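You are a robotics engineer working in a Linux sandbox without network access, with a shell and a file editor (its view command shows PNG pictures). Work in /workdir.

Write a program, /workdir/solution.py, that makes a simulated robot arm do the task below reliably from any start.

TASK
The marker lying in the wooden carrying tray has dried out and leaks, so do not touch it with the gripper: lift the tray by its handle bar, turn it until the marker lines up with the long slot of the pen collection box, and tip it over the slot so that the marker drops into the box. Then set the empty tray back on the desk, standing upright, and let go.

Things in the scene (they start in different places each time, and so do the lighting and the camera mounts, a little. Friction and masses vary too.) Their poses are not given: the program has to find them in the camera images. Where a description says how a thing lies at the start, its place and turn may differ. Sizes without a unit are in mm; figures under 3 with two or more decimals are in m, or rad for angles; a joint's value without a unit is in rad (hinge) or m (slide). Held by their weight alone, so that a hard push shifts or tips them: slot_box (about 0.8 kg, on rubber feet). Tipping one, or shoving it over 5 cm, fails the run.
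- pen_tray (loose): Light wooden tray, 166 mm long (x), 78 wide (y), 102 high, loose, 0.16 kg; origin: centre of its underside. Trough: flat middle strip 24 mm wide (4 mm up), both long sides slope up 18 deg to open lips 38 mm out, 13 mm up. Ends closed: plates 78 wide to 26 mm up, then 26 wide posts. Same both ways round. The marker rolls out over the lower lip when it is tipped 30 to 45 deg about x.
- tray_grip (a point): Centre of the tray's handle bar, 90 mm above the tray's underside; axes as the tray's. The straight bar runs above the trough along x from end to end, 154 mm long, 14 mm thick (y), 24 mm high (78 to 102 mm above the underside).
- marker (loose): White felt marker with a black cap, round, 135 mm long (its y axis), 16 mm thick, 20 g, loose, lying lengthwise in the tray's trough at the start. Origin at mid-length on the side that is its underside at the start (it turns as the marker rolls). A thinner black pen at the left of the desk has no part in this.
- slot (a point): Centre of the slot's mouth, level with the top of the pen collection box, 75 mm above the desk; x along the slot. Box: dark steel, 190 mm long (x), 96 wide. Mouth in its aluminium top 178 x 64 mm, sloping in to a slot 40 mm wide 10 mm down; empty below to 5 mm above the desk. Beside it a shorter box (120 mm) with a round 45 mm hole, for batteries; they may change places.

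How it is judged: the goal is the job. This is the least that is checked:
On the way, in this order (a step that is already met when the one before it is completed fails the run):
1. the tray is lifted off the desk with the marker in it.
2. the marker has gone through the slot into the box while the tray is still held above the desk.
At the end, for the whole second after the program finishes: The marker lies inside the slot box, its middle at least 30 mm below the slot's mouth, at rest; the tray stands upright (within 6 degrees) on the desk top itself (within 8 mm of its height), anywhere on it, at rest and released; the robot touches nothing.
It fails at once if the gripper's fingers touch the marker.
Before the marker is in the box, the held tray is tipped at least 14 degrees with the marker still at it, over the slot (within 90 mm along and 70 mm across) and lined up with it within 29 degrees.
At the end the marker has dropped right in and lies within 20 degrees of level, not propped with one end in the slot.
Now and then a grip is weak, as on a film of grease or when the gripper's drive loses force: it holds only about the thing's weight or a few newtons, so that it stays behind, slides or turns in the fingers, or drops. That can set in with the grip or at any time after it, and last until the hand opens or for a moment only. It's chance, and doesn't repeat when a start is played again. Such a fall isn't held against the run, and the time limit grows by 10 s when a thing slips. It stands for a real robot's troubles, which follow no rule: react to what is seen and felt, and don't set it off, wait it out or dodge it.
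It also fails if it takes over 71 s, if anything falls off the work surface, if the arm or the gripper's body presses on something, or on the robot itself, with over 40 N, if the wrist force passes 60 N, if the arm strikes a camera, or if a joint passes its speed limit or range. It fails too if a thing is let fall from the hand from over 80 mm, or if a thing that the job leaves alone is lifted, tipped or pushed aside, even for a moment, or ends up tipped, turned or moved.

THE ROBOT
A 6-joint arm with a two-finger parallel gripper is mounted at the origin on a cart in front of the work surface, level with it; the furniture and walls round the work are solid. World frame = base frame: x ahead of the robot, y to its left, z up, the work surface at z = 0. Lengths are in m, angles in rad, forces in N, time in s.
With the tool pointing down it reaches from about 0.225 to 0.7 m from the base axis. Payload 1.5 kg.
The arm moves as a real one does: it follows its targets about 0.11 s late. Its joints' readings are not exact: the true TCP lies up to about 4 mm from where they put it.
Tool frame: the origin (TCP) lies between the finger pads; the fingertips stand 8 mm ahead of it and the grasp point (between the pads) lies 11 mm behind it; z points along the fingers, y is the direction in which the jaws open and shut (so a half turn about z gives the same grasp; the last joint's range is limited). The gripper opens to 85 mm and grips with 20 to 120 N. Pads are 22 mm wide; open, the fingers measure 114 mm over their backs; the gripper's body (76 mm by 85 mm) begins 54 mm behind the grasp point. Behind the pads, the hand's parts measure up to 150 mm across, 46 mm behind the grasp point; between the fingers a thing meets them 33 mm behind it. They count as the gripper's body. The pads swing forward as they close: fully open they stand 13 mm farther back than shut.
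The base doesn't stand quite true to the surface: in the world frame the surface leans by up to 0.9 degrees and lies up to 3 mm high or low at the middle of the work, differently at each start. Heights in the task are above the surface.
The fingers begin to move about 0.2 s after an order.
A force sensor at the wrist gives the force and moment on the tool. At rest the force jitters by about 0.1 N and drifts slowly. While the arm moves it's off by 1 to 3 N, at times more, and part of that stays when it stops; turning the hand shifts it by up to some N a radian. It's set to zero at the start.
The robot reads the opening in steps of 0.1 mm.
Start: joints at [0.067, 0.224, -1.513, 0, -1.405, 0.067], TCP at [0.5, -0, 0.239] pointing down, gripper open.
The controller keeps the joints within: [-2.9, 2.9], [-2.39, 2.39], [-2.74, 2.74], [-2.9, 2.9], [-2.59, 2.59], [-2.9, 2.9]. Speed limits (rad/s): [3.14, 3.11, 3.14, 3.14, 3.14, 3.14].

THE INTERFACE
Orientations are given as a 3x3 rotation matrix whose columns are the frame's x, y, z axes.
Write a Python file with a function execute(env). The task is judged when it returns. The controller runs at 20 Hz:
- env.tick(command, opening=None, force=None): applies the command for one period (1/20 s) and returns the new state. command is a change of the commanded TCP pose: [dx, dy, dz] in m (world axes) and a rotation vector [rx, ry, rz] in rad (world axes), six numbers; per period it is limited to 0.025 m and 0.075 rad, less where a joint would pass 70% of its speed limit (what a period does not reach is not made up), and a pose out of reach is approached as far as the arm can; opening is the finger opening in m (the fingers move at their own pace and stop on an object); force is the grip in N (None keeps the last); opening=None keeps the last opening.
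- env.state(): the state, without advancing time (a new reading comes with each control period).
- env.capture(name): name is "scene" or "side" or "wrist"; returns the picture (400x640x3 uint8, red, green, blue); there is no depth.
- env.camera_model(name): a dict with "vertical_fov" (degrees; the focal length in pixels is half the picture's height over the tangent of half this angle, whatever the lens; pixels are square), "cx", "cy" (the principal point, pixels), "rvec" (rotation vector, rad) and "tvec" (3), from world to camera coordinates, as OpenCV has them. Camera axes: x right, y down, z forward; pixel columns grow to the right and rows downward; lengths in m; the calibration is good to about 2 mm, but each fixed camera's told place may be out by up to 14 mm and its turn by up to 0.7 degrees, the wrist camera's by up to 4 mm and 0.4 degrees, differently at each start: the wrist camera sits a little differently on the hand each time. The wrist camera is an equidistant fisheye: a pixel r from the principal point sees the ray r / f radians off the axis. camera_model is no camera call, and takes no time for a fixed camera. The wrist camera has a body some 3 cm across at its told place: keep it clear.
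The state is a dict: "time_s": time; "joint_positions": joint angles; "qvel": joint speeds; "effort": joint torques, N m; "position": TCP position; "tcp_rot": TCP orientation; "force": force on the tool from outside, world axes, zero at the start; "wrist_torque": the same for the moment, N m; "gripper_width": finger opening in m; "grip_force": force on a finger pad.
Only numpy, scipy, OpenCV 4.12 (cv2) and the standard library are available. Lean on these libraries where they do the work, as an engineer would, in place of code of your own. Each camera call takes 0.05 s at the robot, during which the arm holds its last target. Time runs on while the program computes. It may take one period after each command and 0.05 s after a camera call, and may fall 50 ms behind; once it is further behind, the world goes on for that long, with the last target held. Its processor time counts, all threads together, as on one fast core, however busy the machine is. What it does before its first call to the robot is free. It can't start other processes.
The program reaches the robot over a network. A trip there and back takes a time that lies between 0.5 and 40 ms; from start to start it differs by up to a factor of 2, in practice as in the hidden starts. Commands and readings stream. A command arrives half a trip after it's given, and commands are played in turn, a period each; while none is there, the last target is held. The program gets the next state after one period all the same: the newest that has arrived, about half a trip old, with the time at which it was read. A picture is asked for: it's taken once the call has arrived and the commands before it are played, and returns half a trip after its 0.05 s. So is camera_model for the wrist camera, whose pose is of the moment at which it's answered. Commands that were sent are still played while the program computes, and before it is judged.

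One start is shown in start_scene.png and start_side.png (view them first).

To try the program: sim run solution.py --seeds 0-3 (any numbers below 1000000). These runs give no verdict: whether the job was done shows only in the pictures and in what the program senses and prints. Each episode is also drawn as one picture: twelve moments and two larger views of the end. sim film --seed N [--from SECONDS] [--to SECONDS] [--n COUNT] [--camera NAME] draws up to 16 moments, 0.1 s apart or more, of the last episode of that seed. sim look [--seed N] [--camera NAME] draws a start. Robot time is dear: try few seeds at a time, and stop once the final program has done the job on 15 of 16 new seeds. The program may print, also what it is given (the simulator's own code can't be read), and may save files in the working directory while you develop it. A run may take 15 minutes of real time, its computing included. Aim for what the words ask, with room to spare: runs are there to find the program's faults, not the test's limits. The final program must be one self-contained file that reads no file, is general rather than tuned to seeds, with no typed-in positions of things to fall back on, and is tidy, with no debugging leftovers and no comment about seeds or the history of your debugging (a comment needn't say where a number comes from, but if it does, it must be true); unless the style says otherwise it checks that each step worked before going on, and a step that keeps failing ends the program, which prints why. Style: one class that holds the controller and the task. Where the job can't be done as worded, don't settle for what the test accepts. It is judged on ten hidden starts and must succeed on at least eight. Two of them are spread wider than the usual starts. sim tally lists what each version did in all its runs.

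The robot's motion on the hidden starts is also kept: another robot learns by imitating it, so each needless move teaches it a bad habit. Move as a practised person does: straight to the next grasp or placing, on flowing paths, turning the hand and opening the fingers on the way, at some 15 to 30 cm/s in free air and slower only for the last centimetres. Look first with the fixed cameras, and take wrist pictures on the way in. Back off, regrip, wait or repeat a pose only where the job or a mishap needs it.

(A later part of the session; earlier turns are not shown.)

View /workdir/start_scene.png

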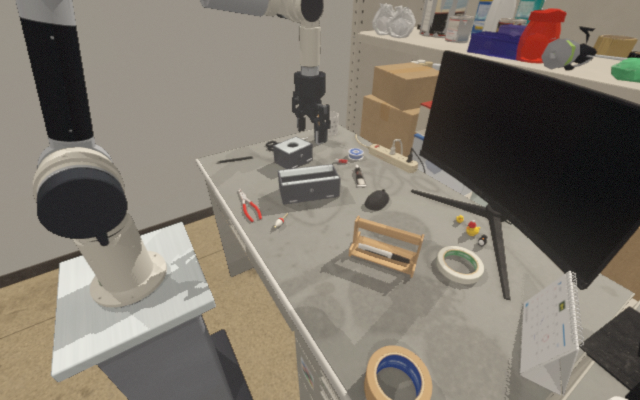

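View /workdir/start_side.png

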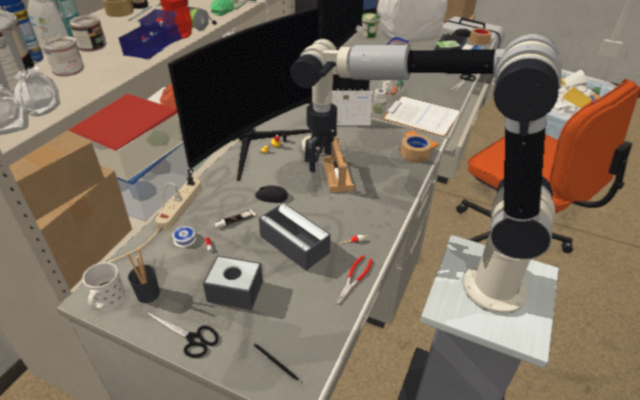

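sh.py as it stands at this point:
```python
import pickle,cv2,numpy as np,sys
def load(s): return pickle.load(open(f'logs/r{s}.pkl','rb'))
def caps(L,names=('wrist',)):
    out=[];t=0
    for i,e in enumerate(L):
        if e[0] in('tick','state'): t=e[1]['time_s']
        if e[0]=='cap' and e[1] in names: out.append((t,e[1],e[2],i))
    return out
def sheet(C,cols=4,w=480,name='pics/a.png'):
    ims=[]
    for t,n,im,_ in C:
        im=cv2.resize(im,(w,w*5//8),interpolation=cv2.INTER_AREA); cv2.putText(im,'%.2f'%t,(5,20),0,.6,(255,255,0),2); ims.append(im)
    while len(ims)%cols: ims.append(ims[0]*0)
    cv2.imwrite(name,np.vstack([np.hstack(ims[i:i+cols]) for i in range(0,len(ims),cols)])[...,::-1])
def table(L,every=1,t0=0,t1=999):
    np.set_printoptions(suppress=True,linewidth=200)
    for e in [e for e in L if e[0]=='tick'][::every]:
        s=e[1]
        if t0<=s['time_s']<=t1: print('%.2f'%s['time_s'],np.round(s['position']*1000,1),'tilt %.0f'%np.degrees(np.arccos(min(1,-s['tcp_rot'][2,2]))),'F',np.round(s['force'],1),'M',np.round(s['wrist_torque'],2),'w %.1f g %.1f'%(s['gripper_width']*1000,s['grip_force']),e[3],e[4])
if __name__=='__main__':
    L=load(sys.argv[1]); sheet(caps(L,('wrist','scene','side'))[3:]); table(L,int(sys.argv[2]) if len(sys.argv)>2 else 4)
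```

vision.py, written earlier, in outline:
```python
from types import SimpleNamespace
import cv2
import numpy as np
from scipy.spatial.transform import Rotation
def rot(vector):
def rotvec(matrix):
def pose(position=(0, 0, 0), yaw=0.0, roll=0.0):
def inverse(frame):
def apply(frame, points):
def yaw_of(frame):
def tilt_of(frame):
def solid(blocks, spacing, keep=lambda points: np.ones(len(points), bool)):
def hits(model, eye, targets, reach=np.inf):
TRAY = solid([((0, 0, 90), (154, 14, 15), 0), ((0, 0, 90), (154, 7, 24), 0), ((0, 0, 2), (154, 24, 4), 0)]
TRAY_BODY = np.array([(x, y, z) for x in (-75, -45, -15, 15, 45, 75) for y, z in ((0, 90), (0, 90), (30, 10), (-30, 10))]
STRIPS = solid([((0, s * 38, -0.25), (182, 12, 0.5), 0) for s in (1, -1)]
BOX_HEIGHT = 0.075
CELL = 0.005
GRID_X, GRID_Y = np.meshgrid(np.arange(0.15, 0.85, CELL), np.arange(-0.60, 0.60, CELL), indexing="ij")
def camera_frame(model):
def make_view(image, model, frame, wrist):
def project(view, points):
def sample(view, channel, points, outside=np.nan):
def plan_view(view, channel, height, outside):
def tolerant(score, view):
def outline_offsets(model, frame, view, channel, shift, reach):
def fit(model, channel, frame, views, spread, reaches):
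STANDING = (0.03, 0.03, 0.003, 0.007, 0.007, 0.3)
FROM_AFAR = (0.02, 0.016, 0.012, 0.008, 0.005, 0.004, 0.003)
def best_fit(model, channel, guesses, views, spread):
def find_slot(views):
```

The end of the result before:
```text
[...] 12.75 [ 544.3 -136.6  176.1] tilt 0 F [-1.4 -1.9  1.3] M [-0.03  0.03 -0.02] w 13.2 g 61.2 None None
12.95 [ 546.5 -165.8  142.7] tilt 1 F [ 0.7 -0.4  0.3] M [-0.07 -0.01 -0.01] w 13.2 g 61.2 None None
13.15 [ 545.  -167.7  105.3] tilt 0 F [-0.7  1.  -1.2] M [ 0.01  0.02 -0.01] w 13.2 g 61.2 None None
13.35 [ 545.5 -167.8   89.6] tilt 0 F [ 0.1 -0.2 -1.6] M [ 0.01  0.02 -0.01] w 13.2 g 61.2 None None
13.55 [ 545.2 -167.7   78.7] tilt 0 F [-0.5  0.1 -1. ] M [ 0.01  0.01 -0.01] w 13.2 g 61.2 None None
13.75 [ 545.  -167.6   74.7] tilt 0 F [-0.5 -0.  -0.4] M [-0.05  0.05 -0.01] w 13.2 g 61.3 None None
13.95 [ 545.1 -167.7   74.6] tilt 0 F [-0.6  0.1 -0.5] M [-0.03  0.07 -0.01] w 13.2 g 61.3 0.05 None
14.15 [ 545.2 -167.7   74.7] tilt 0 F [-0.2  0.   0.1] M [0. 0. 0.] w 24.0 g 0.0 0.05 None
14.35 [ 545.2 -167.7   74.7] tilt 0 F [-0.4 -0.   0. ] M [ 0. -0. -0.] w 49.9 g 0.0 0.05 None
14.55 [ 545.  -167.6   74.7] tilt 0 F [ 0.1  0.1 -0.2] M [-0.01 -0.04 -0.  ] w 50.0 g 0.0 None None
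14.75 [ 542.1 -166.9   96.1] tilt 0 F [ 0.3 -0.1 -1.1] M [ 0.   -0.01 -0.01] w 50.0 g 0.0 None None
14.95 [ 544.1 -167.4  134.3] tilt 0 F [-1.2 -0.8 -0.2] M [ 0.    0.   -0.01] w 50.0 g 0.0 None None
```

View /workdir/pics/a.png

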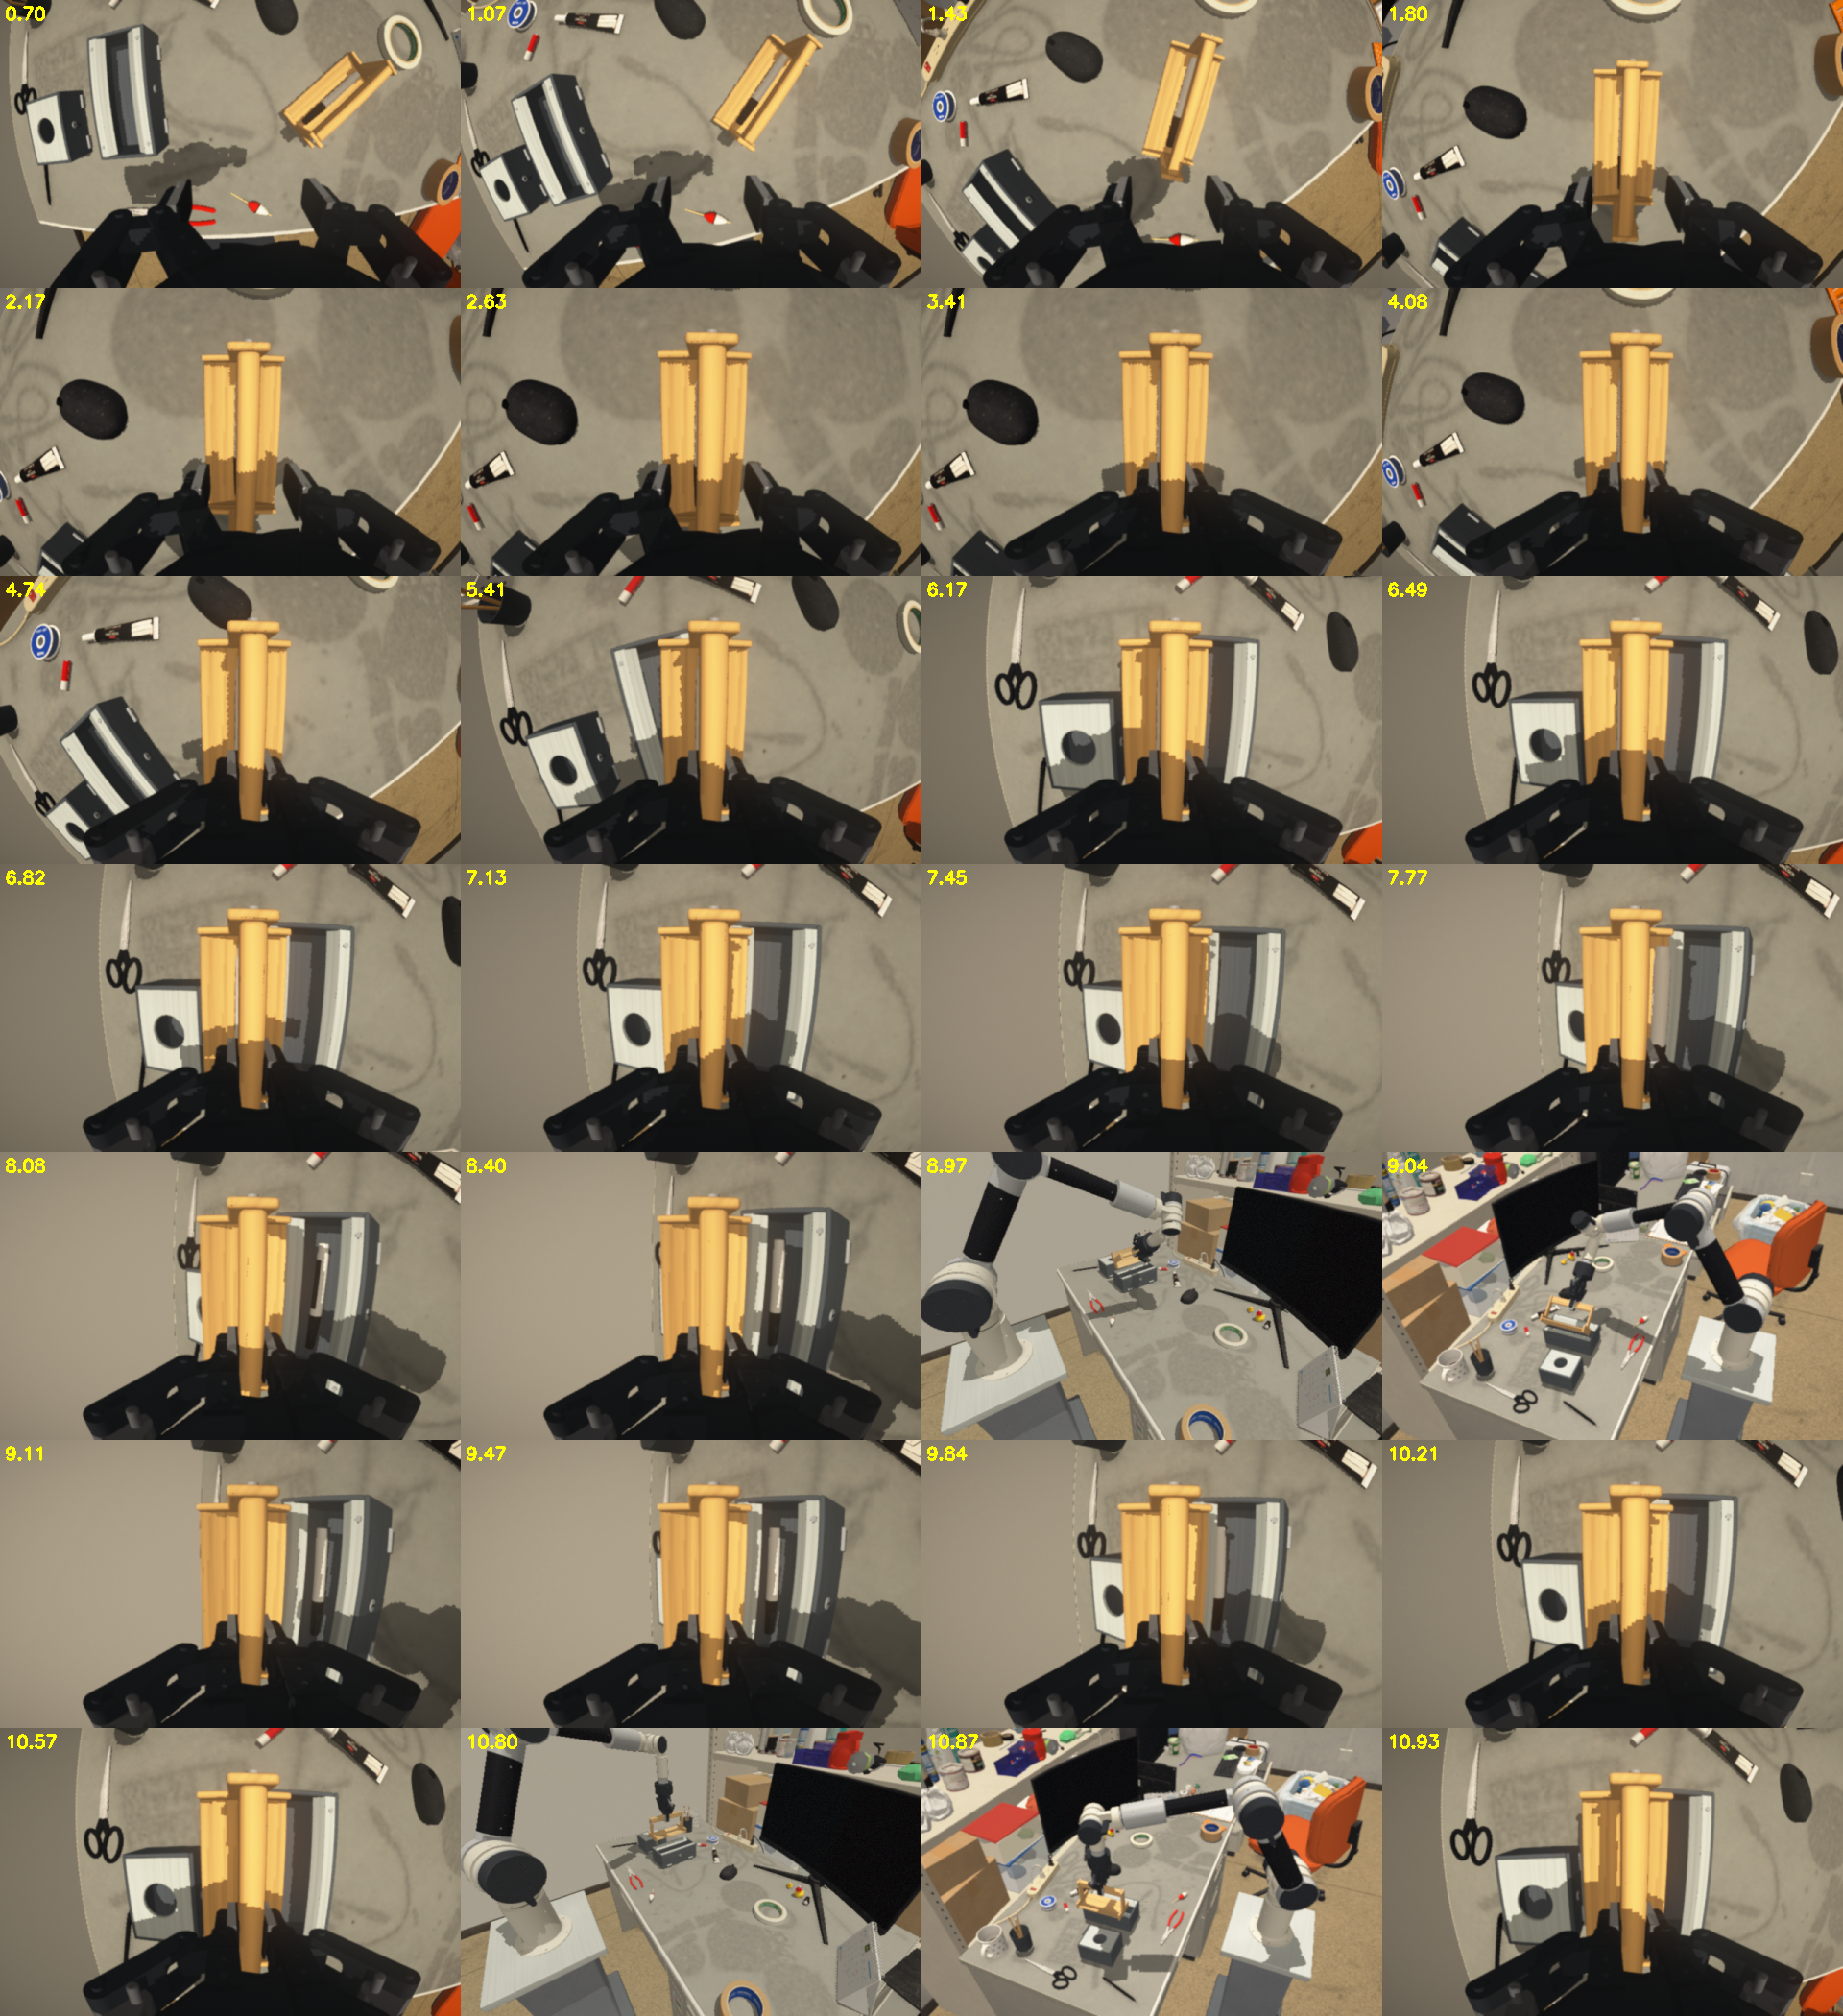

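```bash
cd /workdir; cat > kin.py <<'E'
from sh import *; from vision import *
from scipy.optimize import least_squares
np.set_printoptions(suppress=True,linewidth=200,precision=4)
S=[e[1] for s in range(4) for e in load(s) if e[0]=='tick'][::3]
Q=np.array([s['joint_positions'] for s in S]);P=np.array([s['position'] for s in S]);R=np.array([s['tcp_rot'] for s in S])
print(Q.min(0),Q.max(0))
import itertools
Z,Y=np.array([0,0,1.]),np.array([0,1.,0])
def chain(q,ax):
    M=[np.tile(np.eye(3),(len(q),1,1))]
    for i in range(6): M.append(M[-1]@Rotation.from_rotvec(q[:,i:i+1]*ax[i]).as_matrix())
    return M
best=[]
for sg in itertools.product((1,-1),repeat=5):
    ax=[Z,sg[0]*Y,sg[1]*Y,sg[2]*Z,sg[3]*Y,sg[4]*Z]
    E=chain(Q,ax)[-1].transpose(0,2,1)@R
    best.append((E.std(0).sum(),sg,E.mean(0)))
best.sort(key=lambda b:b[0]);print(best[:2])
sg=best[0][1];ax=[Z,sg[0]*Y,sg[1]*Y,sg[2]*Z,sg[3]*Y,sg[4]*Z]
M=chain(Q,ax)
A=np.concatenate(M,2).reshape(-1,21);x=np.linalg.lstsq(A,P.ravel(),rcond=1e-5)[0];print(x.reshape(7,3),np.abs(A@x-P.ravel()).max())
# picture timing
for s in range(4):
    L=load(s);m=[e[2] for e in L if e[0]=='model' and e[1]=='wrist'][0]
    def H(st): f=np.eye(4);f[:3,:3]=st['tcp_rot'];f[:3,3]=st['position'];return f
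    mount=camera_frame(m)@H(L[0][1]); C=caps(L)
    ms={e[1]:e[2] for e in L if e[0]=='model'}
    V=[make_view(c[2],ms[c[1]],camera_frame(ms[c[1]]),c[1]=='wrist') for c in caps(L,('scene','side','wrist'))[:3]]
    T,_=find_tray(V);print(s,T[:3,3]*1000,np.degrees(yaw_of(T)))
    for t,n,im,i in C[1:8]:
        a,b=L[i-1][1],L[i+1][1]
        o=[]
        for st in(a,b):
            v=make_view(im,m,mount@inverse(H(st)),True);t0=time.process_time() if 0 else 0
            T2,q=fit(TRAY,'wood',T,[v],STANDING,FROM_AFAR[1:]);o+=[np.round((T2-T)[:3,3]*1000,1),round(np.degrees(yaw_of(T2)-yaw_of(T)),1),round(q,2)]
        print('  %.3f %.3f next %.3f'%(a['time_s'],b['time_s'],L[i+2][1]['time_s']),np.round(b['position']*1000),*o)
E
python3 kin.py
```

```text
[-0.4327  0.1929 -1.7407 -0.0019 -1.7047 -1.2976] [ 0.5442  1.0834 -0.354   1.1983 -0.7513  1.0448]
[(np.float64(1.2704845668063558e-15), (1, -1, 1, -1, 1), array([[-1., -0.,  0.],
       [ 0., -1., -0.],
       [ 0., -0.,  1.]])), (np.float64(1.3432182888792858), (-1, 1, -1, 1, 1), array([[-0.9422,  0.0848, -0.0688],
       [-0.0929, -0.9646,  0.0018],
       [-0.0662,  0.0423,  0.9688]]))]
[[-0.      0.      0.1308]
 [-0.      0.0042  0.1308]
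 [ 0.      0.0042  0.3574]
 [-0.      0.0042  0.2127]
 [ 0.     -0.0229  0.2127]
 [ 0.     -0.0229  0.1502]
 [ 0.      0.      0.1502]] 1.3877787807814457e-15
0 [ 475.9379 -175.2432   -0.3382] 153.9613009072628
  0.683 0.750 next 0.800 [498. -17. 233.] [0.4 1.6 1.7] 0.7 0.54 [-4.6 -5.8  0.8] -0.5 0.54
  1.050 1.117 next 1.167 [489. -85. 218.] [1.2 4.2 1.4] 0.8 0.82 [ -5.1 -12.2   0. ] -1.8 0.82
  1.417 1.483 next 1.533 [ 480. -155.  180.] [0.9 4.1 1.3] 0.5 1.0 [-1.7 -8.  -4.8] -1.3 1.0
  1.783 1.842 next 1.892 [ 476. -175.  118.] [0.8 0.9 1.6] 0.1 0.84 [ 0.1  0.4 -2.9] -0.1 0.83
  2.142 2.208 next 2.258 [ 476. -175.   84.] [0.7 0.4 0.9] 0.0 0.73 [ 0.1  0.6 -2.4] -0.0 0.73
  2.508 2.575 next 2.625 [ 476. -175.   75.] [0.5 0.4 0. ] -0.0 0.72 [ 0.6  0.3 -0. ] -0.0 0.72
  3.275 3.342 next 3.392 [ 476. -175.   76.] [ 0.3 -0.6 -0.1] 0.0 0.62 [ 0.3 -0.5 -0.1] 0.0 0.62
1 [ 544.9208 -166.89     -1.1336] 129.5508051089562
  0.700 0.767 next 0.817 [502. -14. 235.] [ 0.5  2.6 -0.4] 0.5 0.96 [-3.6 -5.2 -1.5] -1.4 0.97
  1.067 1.133 next 1.183 [517. -66. 220.] [ 1.5  5.2 -0.4] 1.1 0.98 [ -2.6 -10.1  -2.3] -2.9 0.98
  1.433 1.500 next 1.550 [ 534. -128.  195.] [1.9 5.4 0.5] 0.9 0.99 [ 2.4 -9.  -3.4] -3.1 0.98
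  1.800 1.867 next 1.917 [ 548. -166.  134.] [3.2 2.4 1.2] 0.1 1.0 [ 3.7 -0.7 -5.6] -0.8 1.0
  2.167 2.233 next 2.283 [ 546. -167.   93.] [3.7 1.2 0.4] -0.2 0.71 [ 3.2  1.3 -3.1] -0.2 0.71
  2.633 2.708 next 2.758 [ 545. -167.   74.] [ 3.4  1.1 -0.6] -0.1 0.74 [ 3.5  0.8 -0.6] -0.1 0.73
  3.408 3.475 next 3.525 [ 545. -167.   74.] [ 2.8  0.2 -0.6] 0.1 0.6 [ 2.8  0.2 -0.6] 0.1 0.6
2 [ 562.3527 -296.0515   -0.7562] 49.52793194345385
  0.725 0.808 next 0.858 [501. -17. 238.] [-2.6  0.4 -0.5] -0.4 0.78 [ 6.8 -7.4 -0.8] 1.0 0.78
  1.108 1.192 next 1.242 [516. -83. 227.] [-4.4  2.  -1.1] -1.0 0.94 [ 12.7 -15.6  -2.2] 2.3 0.96
  1.492 1.567 next 1.617 [ 533. -161.  215.] [-2.4  2.3 -0.4] -1.0 0.83 [ 10.1 -15.1  -1.3] 2.1 0.79
  1.867 1.942 next 1.992 [ 553. -241.  200.] [ 0.4  2.  -1.1] -1.3 0.83 [  8.1 -16.3  -3.5] 1.7 0.83
  2.242 2.325 next 2.375 [ 563. -292.  143.] [ 3.3 -1.8  0.1] -0.9 1.0 [ 6.2 -9.  -8.3] 0.2 0.99
  2.625 2.708 next 2.758 [ 563. -296.   98.] [ 4.1 -4.1 -1.3] -0.4 0.81 [ 3.5 -3.9 -5.9] -0.4 0.81
  3.158 3.233 next 3.283 [ 562. -296.   74.] [ 3.8 -3.9 -2.6] -0.5 0.74 [ 3.9 -4.  -2.6] -0.5 0.74
3 [ 438.8455 -231.5837    0.7571] 22.236386154202094
  0.700 0.775 next 0.825 [495. -19. 234.] [-0.9  3.5  0.5] -0.7 0.68 [-0.6 -6.3  0. ] 0.1 0.68
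  1.075 1.142 next 1.192 [477. -86. 221.] [-0.6  3.4  0. ] -0.8 0.59 [ -1.1 -13.8  -0.8] 0.6 0.57
  1.442 1.517 next 1.567 [ 457. -167.  207.] [-0.2  2.3 -2.4] -1.0 0.82 [ -2.2 -17.3  -4.1] 0.6 0.82
  1.817 1.883 next 1.933 [ 443. -224.  157.] [ 0.6 -0.  -0.8] -1.0 0.99 [-1.9 -7.8 -8.1] -0.2 0.99
  2.183 2.250 next 2.300 [ 440. -232.  106.] [ 0.3 -2.6 -1.9] -0.8 0.79 [-0.  -2.5 -5.6] -0.7 0.79
  2.550 2.625 next 2.675 [ 439. -232.   78.] [ 0.4 -2.8 -2.4] -0.9 0.71 [-0.3 -2.6 -4.6] -0.9 0.72
  2.825 2.892 next 2.942 [ 439. -232.   76.] [ 0.2 -2.8 -3. ] -0.9 0.71 [ 0.2 -2.8 -3. ] -0.9 0.71
```

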